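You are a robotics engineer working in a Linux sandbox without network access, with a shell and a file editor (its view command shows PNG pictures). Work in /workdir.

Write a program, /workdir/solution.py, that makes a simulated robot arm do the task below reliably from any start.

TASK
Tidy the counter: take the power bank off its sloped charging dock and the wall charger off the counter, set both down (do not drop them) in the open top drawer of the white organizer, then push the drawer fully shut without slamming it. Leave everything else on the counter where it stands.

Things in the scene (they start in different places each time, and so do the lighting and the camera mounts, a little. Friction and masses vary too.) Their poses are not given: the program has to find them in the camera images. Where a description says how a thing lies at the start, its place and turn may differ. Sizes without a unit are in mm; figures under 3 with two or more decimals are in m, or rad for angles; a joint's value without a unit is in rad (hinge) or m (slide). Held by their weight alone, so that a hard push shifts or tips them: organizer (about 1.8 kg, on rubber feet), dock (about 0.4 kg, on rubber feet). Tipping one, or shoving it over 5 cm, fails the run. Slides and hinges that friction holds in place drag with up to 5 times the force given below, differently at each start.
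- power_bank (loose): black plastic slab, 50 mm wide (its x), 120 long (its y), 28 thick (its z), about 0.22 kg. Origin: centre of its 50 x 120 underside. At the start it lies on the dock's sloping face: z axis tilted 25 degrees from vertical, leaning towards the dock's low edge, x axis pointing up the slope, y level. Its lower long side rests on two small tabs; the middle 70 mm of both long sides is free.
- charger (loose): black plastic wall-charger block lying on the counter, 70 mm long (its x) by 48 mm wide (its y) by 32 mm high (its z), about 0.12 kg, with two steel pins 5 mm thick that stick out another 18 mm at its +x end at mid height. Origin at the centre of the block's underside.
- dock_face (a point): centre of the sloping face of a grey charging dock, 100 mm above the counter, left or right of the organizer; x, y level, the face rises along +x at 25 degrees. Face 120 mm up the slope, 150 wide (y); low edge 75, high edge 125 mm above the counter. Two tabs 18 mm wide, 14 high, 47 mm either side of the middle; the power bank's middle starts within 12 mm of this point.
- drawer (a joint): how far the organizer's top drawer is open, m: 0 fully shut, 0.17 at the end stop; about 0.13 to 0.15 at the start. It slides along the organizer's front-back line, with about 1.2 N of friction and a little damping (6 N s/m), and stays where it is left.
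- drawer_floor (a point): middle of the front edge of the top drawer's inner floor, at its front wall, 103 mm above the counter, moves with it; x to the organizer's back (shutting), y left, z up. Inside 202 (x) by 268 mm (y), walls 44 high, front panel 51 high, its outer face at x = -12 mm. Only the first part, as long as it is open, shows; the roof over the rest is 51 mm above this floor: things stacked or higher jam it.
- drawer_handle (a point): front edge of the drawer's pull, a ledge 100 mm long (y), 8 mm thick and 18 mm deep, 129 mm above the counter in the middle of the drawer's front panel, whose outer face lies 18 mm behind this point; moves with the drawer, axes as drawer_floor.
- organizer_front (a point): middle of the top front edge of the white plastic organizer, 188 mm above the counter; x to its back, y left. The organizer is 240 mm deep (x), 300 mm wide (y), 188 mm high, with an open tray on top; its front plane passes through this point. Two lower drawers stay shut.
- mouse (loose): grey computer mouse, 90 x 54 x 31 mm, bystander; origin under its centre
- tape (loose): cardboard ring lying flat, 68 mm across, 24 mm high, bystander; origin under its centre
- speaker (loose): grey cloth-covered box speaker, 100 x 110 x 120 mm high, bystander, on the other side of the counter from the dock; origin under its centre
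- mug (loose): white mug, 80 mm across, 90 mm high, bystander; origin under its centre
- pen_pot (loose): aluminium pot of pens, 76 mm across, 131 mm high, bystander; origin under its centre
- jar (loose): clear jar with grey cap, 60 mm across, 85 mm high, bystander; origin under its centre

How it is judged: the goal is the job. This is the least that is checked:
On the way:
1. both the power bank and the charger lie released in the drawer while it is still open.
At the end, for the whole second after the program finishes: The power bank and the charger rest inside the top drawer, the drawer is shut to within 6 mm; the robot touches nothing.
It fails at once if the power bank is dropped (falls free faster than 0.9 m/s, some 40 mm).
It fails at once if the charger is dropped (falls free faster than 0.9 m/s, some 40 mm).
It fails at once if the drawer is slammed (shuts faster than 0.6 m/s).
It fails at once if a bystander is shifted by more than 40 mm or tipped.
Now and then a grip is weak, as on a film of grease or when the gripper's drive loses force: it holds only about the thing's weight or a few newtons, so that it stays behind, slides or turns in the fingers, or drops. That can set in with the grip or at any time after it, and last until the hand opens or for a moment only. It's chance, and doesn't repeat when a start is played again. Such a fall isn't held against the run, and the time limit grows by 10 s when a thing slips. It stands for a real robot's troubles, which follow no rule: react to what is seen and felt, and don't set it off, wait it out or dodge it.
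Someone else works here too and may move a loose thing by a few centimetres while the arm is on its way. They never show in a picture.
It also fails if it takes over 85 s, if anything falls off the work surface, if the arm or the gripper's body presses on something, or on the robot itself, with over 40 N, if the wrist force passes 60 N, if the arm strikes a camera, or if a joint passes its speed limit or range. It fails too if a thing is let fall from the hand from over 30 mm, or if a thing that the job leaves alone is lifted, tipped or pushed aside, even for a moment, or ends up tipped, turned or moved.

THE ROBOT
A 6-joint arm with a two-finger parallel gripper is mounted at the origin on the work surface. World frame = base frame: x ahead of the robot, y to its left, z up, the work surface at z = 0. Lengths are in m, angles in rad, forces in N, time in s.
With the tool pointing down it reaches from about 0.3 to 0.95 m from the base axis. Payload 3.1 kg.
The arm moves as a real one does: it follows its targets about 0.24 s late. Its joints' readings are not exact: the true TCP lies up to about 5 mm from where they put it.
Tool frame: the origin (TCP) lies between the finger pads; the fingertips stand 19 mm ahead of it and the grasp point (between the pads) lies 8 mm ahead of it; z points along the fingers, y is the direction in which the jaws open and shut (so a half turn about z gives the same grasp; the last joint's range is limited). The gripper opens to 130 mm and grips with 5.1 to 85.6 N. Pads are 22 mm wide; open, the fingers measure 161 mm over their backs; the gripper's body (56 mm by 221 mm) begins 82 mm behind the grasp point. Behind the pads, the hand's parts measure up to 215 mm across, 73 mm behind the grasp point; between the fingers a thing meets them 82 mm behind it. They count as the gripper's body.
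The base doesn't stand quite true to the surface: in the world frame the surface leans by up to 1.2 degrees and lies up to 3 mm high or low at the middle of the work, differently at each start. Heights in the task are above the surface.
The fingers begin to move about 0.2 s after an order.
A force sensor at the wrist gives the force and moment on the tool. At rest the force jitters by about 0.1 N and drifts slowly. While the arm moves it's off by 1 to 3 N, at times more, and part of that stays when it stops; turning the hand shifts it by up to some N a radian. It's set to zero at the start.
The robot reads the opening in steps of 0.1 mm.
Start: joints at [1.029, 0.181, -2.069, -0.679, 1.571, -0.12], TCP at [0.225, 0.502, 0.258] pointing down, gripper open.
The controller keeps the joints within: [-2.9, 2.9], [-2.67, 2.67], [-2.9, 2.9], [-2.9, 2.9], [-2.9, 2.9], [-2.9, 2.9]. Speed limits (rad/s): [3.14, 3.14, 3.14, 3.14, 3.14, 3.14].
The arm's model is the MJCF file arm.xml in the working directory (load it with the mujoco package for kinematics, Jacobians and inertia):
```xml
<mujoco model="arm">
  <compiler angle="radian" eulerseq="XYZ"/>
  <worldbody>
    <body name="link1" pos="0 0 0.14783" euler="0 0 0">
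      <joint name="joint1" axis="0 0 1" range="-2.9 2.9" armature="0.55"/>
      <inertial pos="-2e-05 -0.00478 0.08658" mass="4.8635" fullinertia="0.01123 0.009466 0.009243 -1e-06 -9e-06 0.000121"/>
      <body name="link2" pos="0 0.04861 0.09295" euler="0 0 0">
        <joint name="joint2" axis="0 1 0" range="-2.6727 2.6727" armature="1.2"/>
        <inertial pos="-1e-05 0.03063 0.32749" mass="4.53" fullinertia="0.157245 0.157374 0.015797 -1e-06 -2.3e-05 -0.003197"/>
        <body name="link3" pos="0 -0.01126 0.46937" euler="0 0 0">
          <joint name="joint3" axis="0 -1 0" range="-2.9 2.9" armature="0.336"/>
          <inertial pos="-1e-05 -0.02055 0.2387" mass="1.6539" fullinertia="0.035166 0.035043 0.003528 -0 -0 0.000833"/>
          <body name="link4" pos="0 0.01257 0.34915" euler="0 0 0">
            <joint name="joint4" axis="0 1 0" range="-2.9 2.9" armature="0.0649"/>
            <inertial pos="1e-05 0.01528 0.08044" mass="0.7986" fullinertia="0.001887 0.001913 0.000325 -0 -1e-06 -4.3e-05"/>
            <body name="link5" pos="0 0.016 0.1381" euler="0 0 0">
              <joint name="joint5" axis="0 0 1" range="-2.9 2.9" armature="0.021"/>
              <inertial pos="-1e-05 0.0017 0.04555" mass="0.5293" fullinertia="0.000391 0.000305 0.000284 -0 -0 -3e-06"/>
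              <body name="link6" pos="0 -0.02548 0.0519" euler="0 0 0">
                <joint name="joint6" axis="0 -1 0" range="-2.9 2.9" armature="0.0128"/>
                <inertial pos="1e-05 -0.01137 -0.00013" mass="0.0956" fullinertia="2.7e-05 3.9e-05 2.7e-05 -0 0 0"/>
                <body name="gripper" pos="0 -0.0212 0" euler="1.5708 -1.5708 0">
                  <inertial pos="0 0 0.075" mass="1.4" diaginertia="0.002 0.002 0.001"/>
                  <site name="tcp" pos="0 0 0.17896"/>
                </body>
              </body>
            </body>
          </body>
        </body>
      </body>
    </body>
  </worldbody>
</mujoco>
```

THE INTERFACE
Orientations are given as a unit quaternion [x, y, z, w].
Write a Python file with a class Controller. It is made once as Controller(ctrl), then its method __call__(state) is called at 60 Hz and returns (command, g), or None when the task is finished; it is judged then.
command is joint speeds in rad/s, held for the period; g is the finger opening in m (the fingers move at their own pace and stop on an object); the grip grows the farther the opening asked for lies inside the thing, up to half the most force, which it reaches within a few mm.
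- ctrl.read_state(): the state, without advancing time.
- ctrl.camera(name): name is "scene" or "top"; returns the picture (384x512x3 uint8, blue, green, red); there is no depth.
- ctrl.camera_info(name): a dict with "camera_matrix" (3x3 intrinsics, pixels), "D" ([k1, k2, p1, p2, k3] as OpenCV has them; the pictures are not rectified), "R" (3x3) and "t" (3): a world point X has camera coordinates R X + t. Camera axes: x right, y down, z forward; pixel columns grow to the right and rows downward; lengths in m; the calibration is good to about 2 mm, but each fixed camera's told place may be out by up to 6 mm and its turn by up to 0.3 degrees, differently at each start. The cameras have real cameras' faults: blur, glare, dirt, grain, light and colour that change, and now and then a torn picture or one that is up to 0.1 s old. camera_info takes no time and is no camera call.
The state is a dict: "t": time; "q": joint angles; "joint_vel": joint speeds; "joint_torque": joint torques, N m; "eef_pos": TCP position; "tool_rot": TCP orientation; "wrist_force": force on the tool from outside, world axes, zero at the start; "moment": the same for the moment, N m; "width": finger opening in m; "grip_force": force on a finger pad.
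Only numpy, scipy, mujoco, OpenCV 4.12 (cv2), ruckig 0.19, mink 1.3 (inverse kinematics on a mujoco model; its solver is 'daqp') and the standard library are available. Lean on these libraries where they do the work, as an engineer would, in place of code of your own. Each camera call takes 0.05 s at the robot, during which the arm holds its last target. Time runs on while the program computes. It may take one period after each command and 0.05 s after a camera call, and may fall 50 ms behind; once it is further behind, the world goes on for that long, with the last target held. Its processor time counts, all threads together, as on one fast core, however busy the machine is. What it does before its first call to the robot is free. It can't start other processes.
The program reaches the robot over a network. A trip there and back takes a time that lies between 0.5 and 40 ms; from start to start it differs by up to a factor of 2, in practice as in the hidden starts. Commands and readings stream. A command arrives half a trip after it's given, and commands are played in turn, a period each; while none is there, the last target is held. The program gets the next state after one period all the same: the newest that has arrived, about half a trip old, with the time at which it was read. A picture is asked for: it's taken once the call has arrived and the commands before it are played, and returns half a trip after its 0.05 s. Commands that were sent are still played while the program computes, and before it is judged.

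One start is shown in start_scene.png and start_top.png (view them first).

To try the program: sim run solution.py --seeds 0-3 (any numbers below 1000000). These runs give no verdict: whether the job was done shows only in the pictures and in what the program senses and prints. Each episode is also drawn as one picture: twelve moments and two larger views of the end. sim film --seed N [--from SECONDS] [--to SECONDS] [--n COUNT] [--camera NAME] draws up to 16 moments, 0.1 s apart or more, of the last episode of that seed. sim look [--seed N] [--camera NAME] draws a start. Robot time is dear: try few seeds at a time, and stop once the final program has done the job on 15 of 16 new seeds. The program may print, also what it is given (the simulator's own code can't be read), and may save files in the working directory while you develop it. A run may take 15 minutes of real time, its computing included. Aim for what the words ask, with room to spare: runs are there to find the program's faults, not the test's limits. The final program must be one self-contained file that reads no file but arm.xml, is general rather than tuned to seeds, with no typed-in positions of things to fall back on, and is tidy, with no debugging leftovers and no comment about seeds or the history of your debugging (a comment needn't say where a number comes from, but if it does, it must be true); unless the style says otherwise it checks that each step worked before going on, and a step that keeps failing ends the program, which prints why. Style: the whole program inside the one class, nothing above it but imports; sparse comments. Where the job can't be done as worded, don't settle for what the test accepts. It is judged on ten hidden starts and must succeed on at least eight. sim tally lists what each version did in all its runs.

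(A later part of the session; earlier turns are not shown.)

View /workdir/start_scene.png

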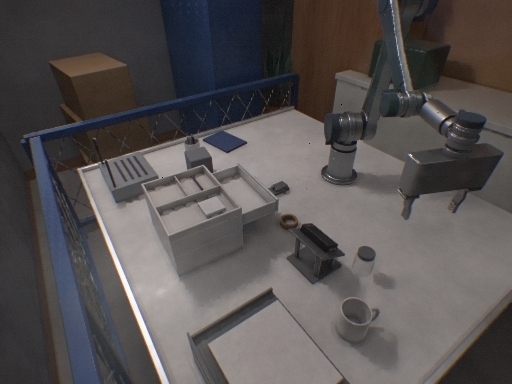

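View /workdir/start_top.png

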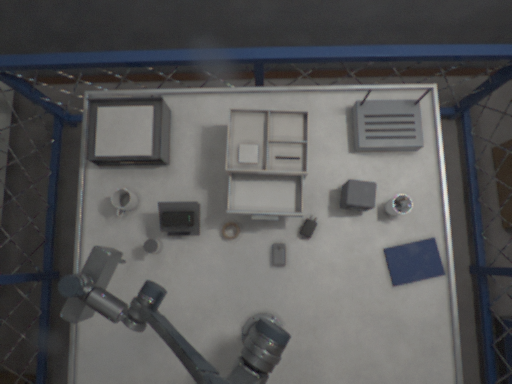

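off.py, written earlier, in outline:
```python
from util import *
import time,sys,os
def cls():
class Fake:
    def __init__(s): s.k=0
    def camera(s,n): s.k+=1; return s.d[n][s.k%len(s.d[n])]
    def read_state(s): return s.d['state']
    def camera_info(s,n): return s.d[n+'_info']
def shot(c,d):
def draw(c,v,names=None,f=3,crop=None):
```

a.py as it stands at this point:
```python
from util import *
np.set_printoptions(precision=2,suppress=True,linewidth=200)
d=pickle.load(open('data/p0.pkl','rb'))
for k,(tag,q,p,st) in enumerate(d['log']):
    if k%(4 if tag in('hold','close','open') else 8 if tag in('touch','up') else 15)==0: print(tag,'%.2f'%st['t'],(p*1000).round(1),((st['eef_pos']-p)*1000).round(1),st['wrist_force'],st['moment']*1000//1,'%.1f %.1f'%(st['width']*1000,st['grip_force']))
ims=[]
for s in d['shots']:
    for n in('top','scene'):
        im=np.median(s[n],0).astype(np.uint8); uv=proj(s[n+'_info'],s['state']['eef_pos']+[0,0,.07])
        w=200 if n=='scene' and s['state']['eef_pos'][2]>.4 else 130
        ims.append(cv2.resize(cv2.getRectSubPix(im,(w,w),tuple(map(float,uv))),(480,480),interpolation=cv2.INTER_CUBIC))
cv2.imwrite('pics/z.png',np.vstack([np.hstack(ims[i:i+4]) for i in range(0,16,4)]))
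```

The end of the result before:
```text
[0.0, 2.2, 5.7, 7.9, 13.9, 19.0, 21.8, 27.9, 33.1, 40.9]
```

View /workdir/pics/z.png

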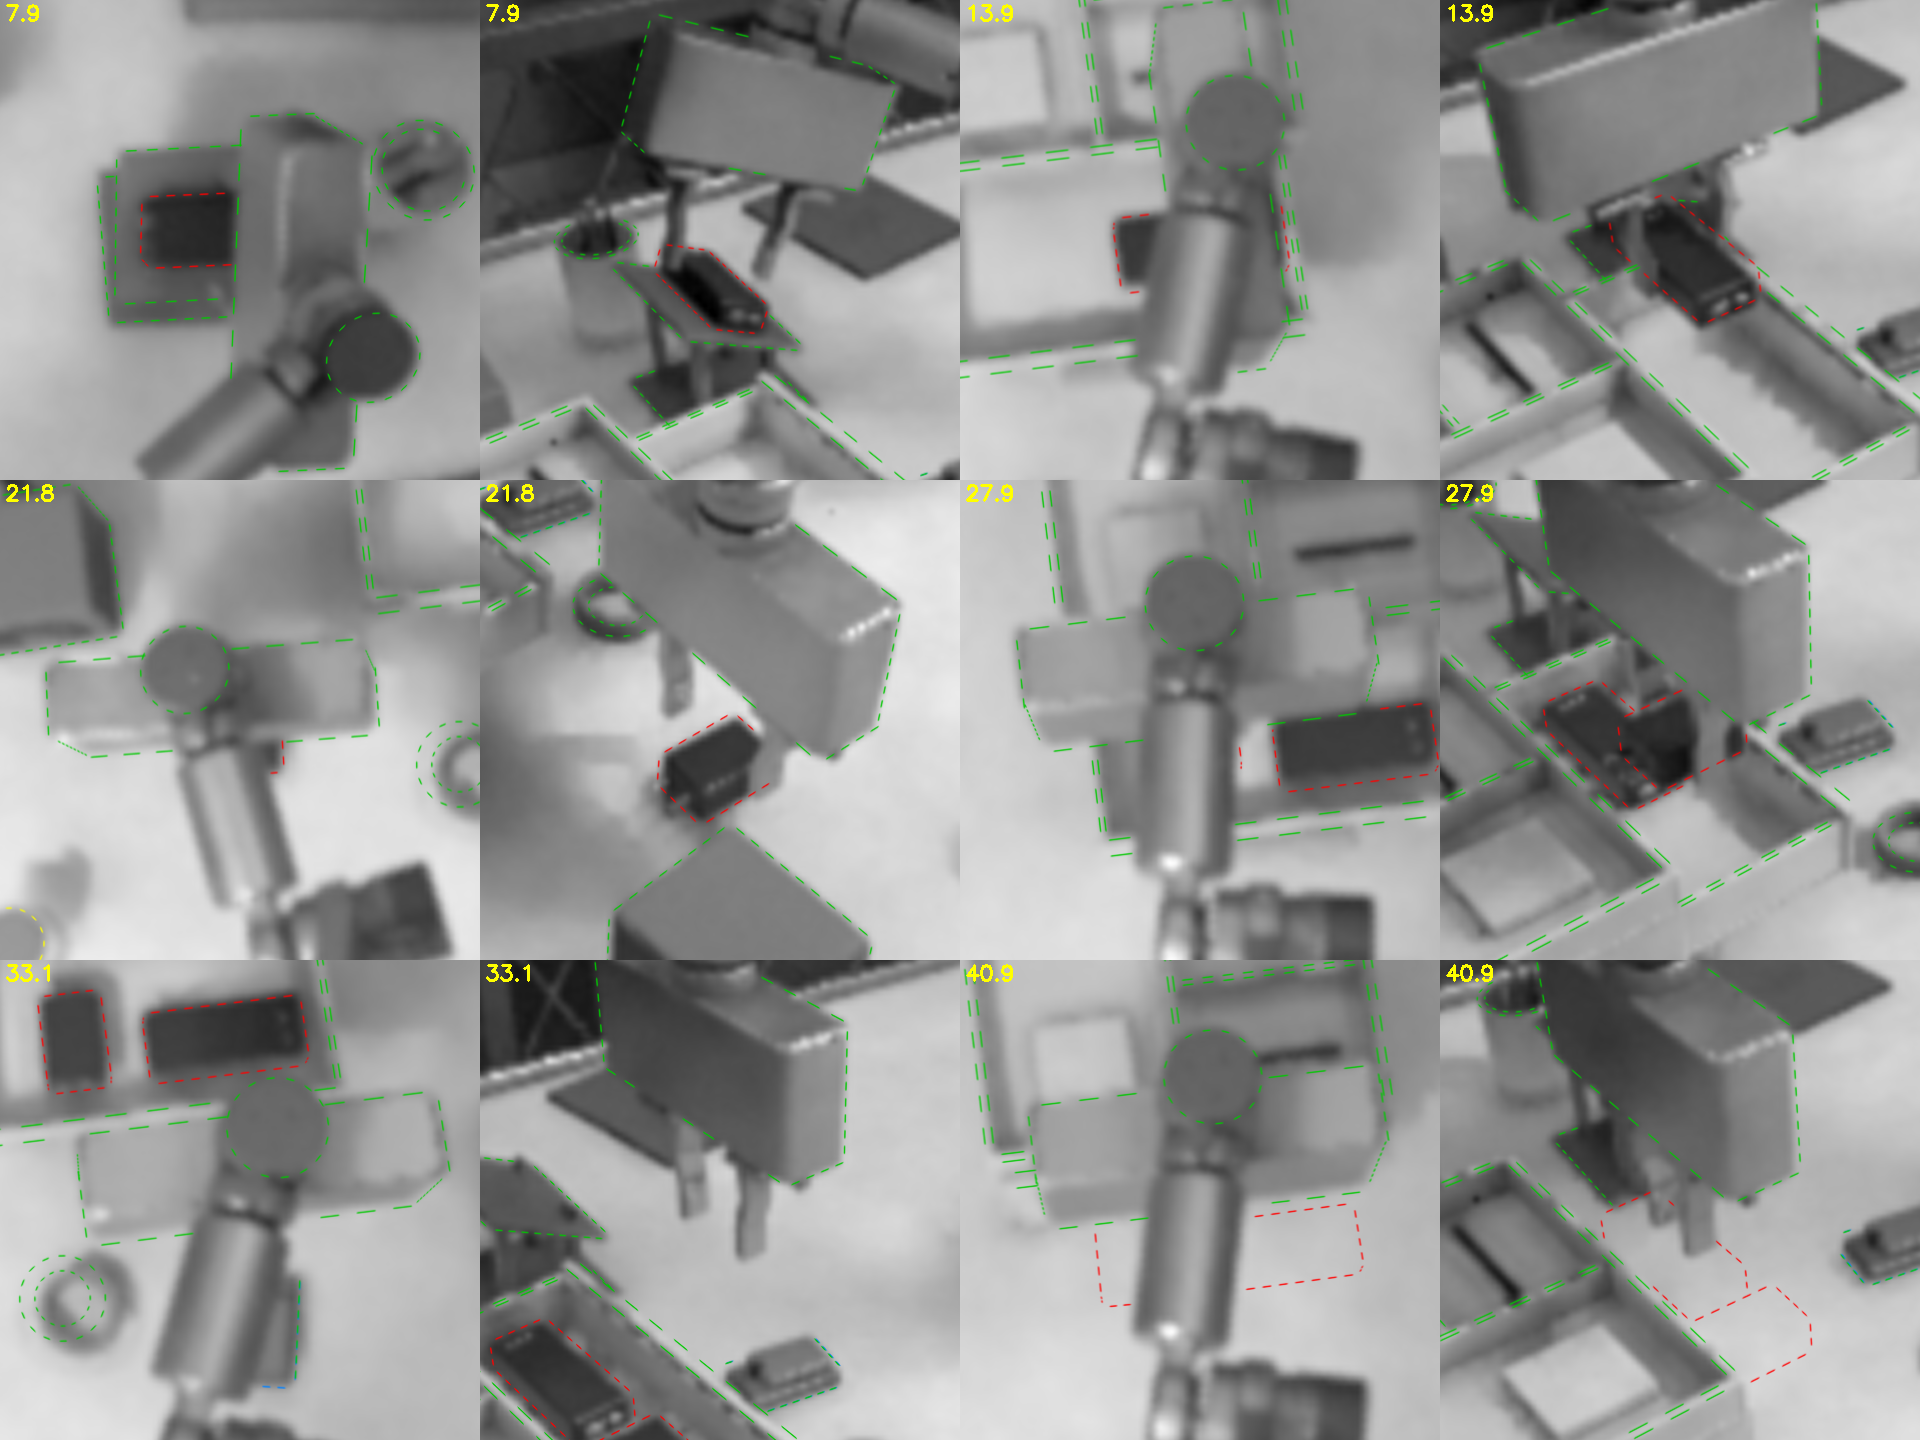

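```bash
cd /workdir; sim film --seed 2 --from 44.3 --to 45.8 --n 12 --camera scene; cat > t4.py <<'E'
from off import *
for s in sys.argv[1:]:
  c=cls()(Fake()); rec,c.camera,c.lens,c.quality=pickle.load(open(f'data/r{s}.pkl','rb'))
  for t,V,P,held in rec:
    c.pose=P
    def b(x,v): return {n:c.shifted(v['arm'][n],x) for n in v['arm']}
    x,sc,sh=c.fit(V,b,[.004]*3,['hand','cap'],(4,2))
    print(s,'%.1f'%t,V[0]['arm']['hand'][:3,3],(x*1e3).round(1),'%.2f'%sc, ((V[1]['arm']['hand']-V[0]['arm']['hand'])[:3,3]*1e3).round(1))
E
python t4.py 1
cat > t5.py <<'E'
from off import *
import mujoco
c=cls()(Fake()); rng=np.random.default_rng(0); bad=0;vals=[]
for i in range(20000):
    B=c.frame(rng.normal(size=3)*.3,rng.normal(size=3)*[.01,.01,.3]); d=rng.uniform(.001,.018)
    c.stage({'speaker':B,'bank':B@c.planar(.075+d,rng.choice([0,.01,.033]),0,.05)})
    r=c.distance(['bank'],['speaker'],.02)
    if abs(r-d)>5e-4: bad+=1; vals.append(r)
print(bad,vals[:10])
E
python t5.py
```

```text
picture: /workdir/pics/part_0_2.png
1 0.0 [0.223 0.5   0.255] [-0.1 -0.1 -0.1] 0.69 [ 0. -0. -0.]
1 2.2 [ 0.392 -0.001  0.252] [0.1 0.3 0.3] 0.59 [-0. -0. -0.]
1 5.7 [ 0.451 -0.432  0.219] [-0.1  0.3 -2.8] 0.61 [-0.1 -0.3 -0.1]
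1 7.9 [ 0.522 -0.383  0.148] [0.2 2.  0.4] 0.57 [-0.   0.1 -0.2]
1 13.9 [ 0.636 -0.09   0.204] [2.1 0.8 1.3] 0.63 [0.1 0.2 0.1]
1 19.0 [0.55  0.086 0.219] [1.7 0.4 1. ] 0.59 [-0.1 -0.1 -0.1]
1 21.8 [0.481 0.206 0.058] [1.2 0.5 1.1] 0.62 [-0.1 -0.  -0.2]
1 27.9 [0.635 0.025 0.204] [1.6 0.7 1.6] 0.60 [ 0.1 -0.2 -0.1]
1 33.1 [ 0.496 -0.09   0.219] [2.1 0.9 1.2] 0.64 [-0.1 -0.   0. ]
1 40.9 [ 0.656 -0.027  0.201] [2.3 0.5 1.5] 0.56 [ 0.1 -0.1  0.5]
1508 [0.0, 0.0, 0.0, 0.0, 0.0, 0.0, 0.0, 0.0, 0.0, 0.0]
```

View /workdir/pics/part_0_2.png

```bash
cd /workdir; cat >> t5.py <<'E'
for mode in ('tol','jit'):
  c=cls()(Fake()); bad=0; vals=[]
  if mode=='tol': c.world.opt.ccd_tolerance=1e-4
  else:
    q=np.c_[np.ones(c.world.ngeom),rng.normal(size=(c.world.ngeom,3))*1e-4]; c.world.geom_quat[:]=q; c.world.geom_sameframe[:]=0
  for i in range(20000):
    B=c.frame(rng.normal(size=3)*.3,rng.normal(size=3)*[.01,.01,.3]); d=rng.uniform(-.01,.018)
    c.stage({'speaker':B,'bank':B@c.planar(.075+d,rng.choice([0,.01,.033]),0,.05)})
    r=c.distance(['bank'],['speaker'],.02)
    if abs(r-d)>5e-4: bad+=1; vals.append((round(r,4),round(d,4)))
  print(mode,bad,vals[:10])
E
python t5.py
```

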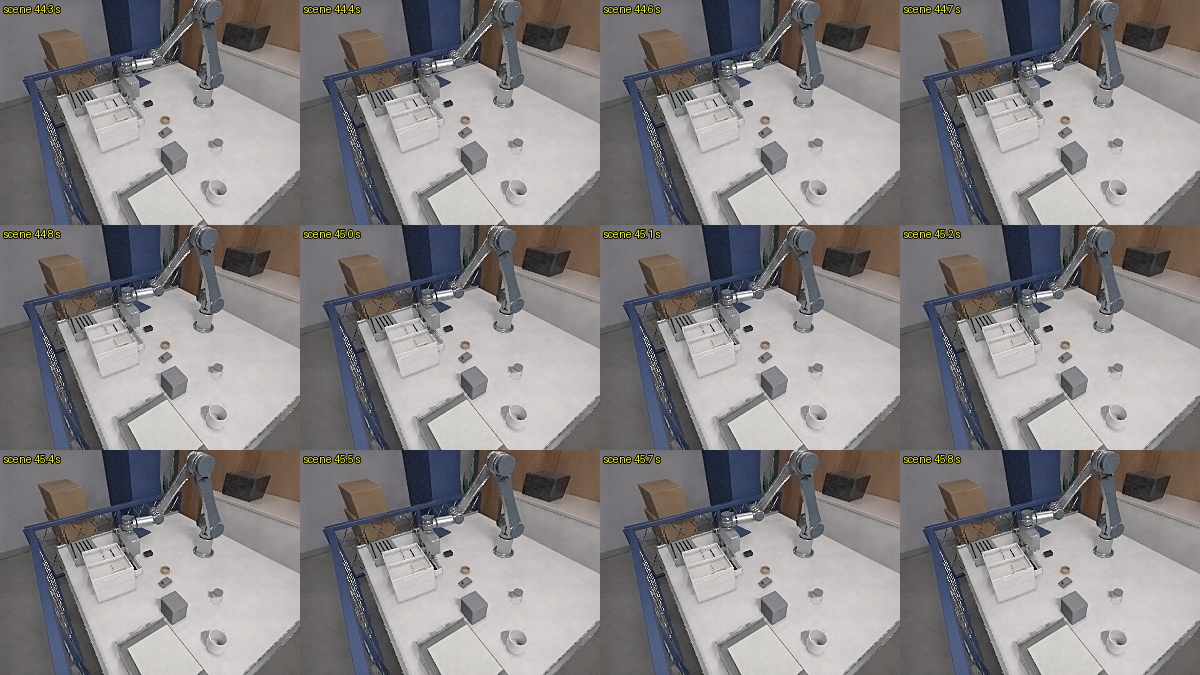

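```text
1508 [0.0, 0.0, 0.0, 0.0, 0.0, 0.0, 0.0, 0.0, 0.0, 0.0]
tol 990 [(0.0, 0.0142), (0.0, 0.017), (0.0, 0.0169), (0.0, 0.0103), (0.0, 0.0143), (0.0, 0.005), (0.0, 0.0109), (0.0, 0.0086), (0.0, 0.0046), (0.0, 0.0121)]
jit 1021 [(0.0, 0.0047), (0.0, 0.018), (0.0, 0.0154), (0.0, 0.0016), (0.0, 0.0023), (0.0, 0.0105), (0.0, 0.0124), (0.0, 0.0045), (0.0, 0.0079), (0.0, 0.0116)]
```

```bash
cd /workdir; sim film --seed 2 --from 44.8 --to 45.3 --n 4 --camera scene;  sim film --seed 2 --from 9.3 --to 10.2 --n 4 --camera scene; sim film --seed 2 --from 27 --to 47.3 --n 2 --camera top; ls -t pics | head -3; python - <<'E'
import cv2,glob,os,numpy as np
fs=sorted(glob.glob('pics/part*'),key=os.path.getmtime)[-3:]
for f in fs: print(f,cv2.imread(f).shape)
E
```

```text
picture: /workdir/pics/part_1_2.png
picture: /workdir/pics/part_2_2.png
picture: /workdir/pics/part_3_2.png
part_3_2.png
part_2_2.png
part_1_2.png
pics/part_1_2.png (900, 1200, 3)
pics/part_2_2.png (900, 1200, 3)
pics/part_3_2.png (450, 1200, 3)
```

```bash
cd /workdir; python - <<'E'
import cv2,numpy as np
def cut(f,x,y,w,n):
    im=cv2.imread(f); return [cv2.resize(im[450*(k//2)+y:450*(k//2)+y+w,600*(k%2)+x:600*(k%2)+x+w],(450,450),interpolation=cv2.INTER_CUBIC) for k in range(n)]
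t=cut('pics/part_3_2.png',270,100,220,2)
cv2.imwrite('pics/z.png',np.vstack([np.hstack(cut('pics/part_1_2.png',175,150,150,4)),np.hstack(cut('pics/part_2_2.png',205,115,90,4)),np.hstack(t+[t[0]*0]*2)]))
E
```

View /workdir/pics/z.png

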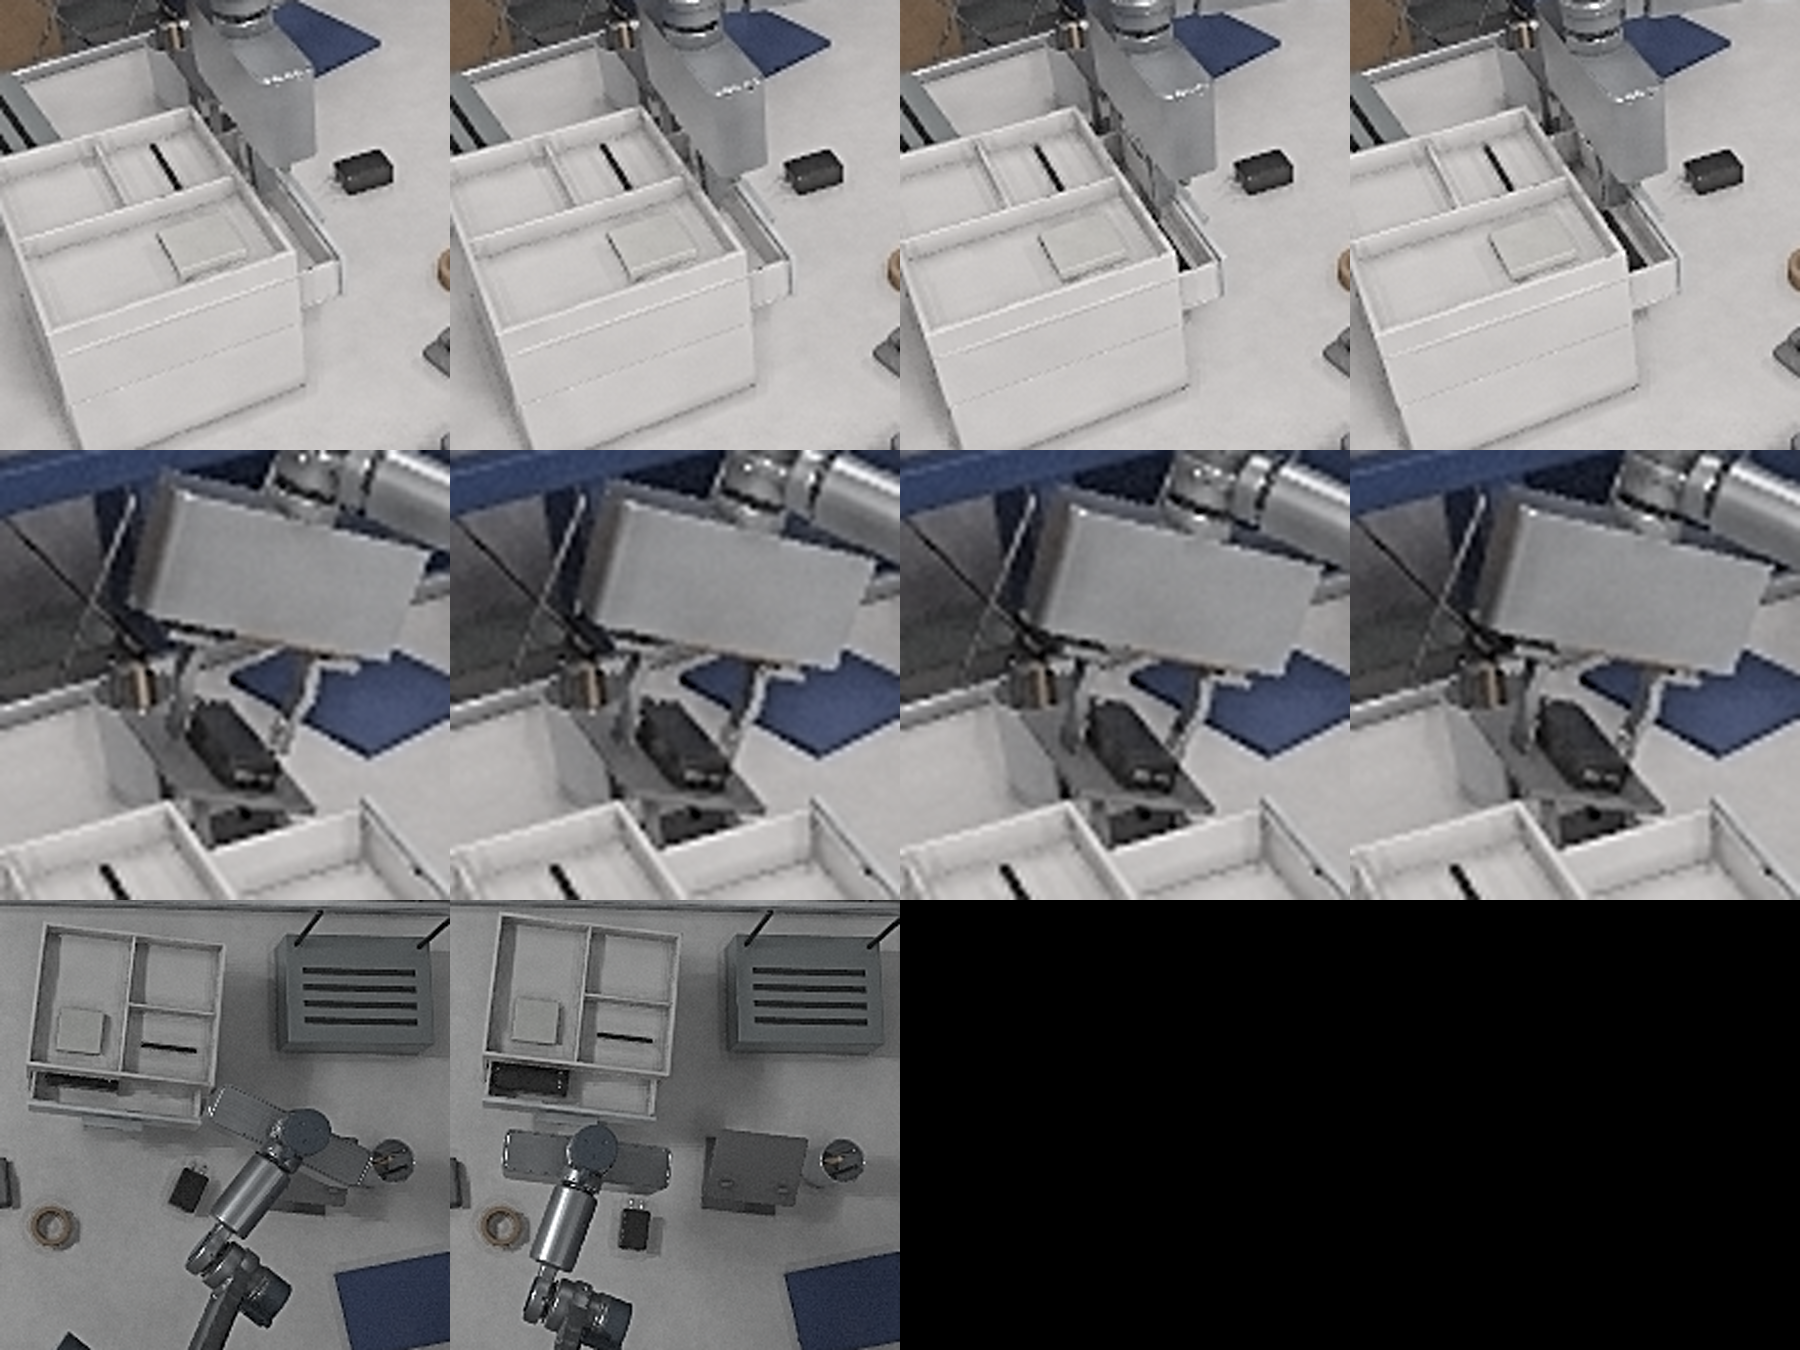

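```bash
cd /workdir; cat > v2.py <<'E'
from off import *
c=cls()(Fake()); rec,c.camera,c.lens,c.quality=pickle.load(open(f'data/r{sys.argv[1]}.pkl','rb'))
ims=[];f=9
for k in map(int,sys.argv[2:]):
    t,V,c.pose,held=rec[k]; v=V[1]
    im=draw(c,v,f=f); uv=c.project(v['name'],c.apply(v['arm']['hand'],[0,0,-.02]))*f
    for n,sg in(('finger_a',1),('finger_b',-1)):
      for p in c.project('scene',c.apply(v['arm'][n],[[a,b*sg,.019] for a in(-.011,.011) for b in(0,.006)])): cv2.circle(im,tuple(((p+.5)*f).astype(int)),2,(0,255,255),-1)
    ims.append(cv2.getRectSubPix(im,(600,600),tuple(map(float,uv))))
grid(ims,3)
E
python v2.py 1 0 1 2 3 5 6
```

View /workdir/pics/z.png

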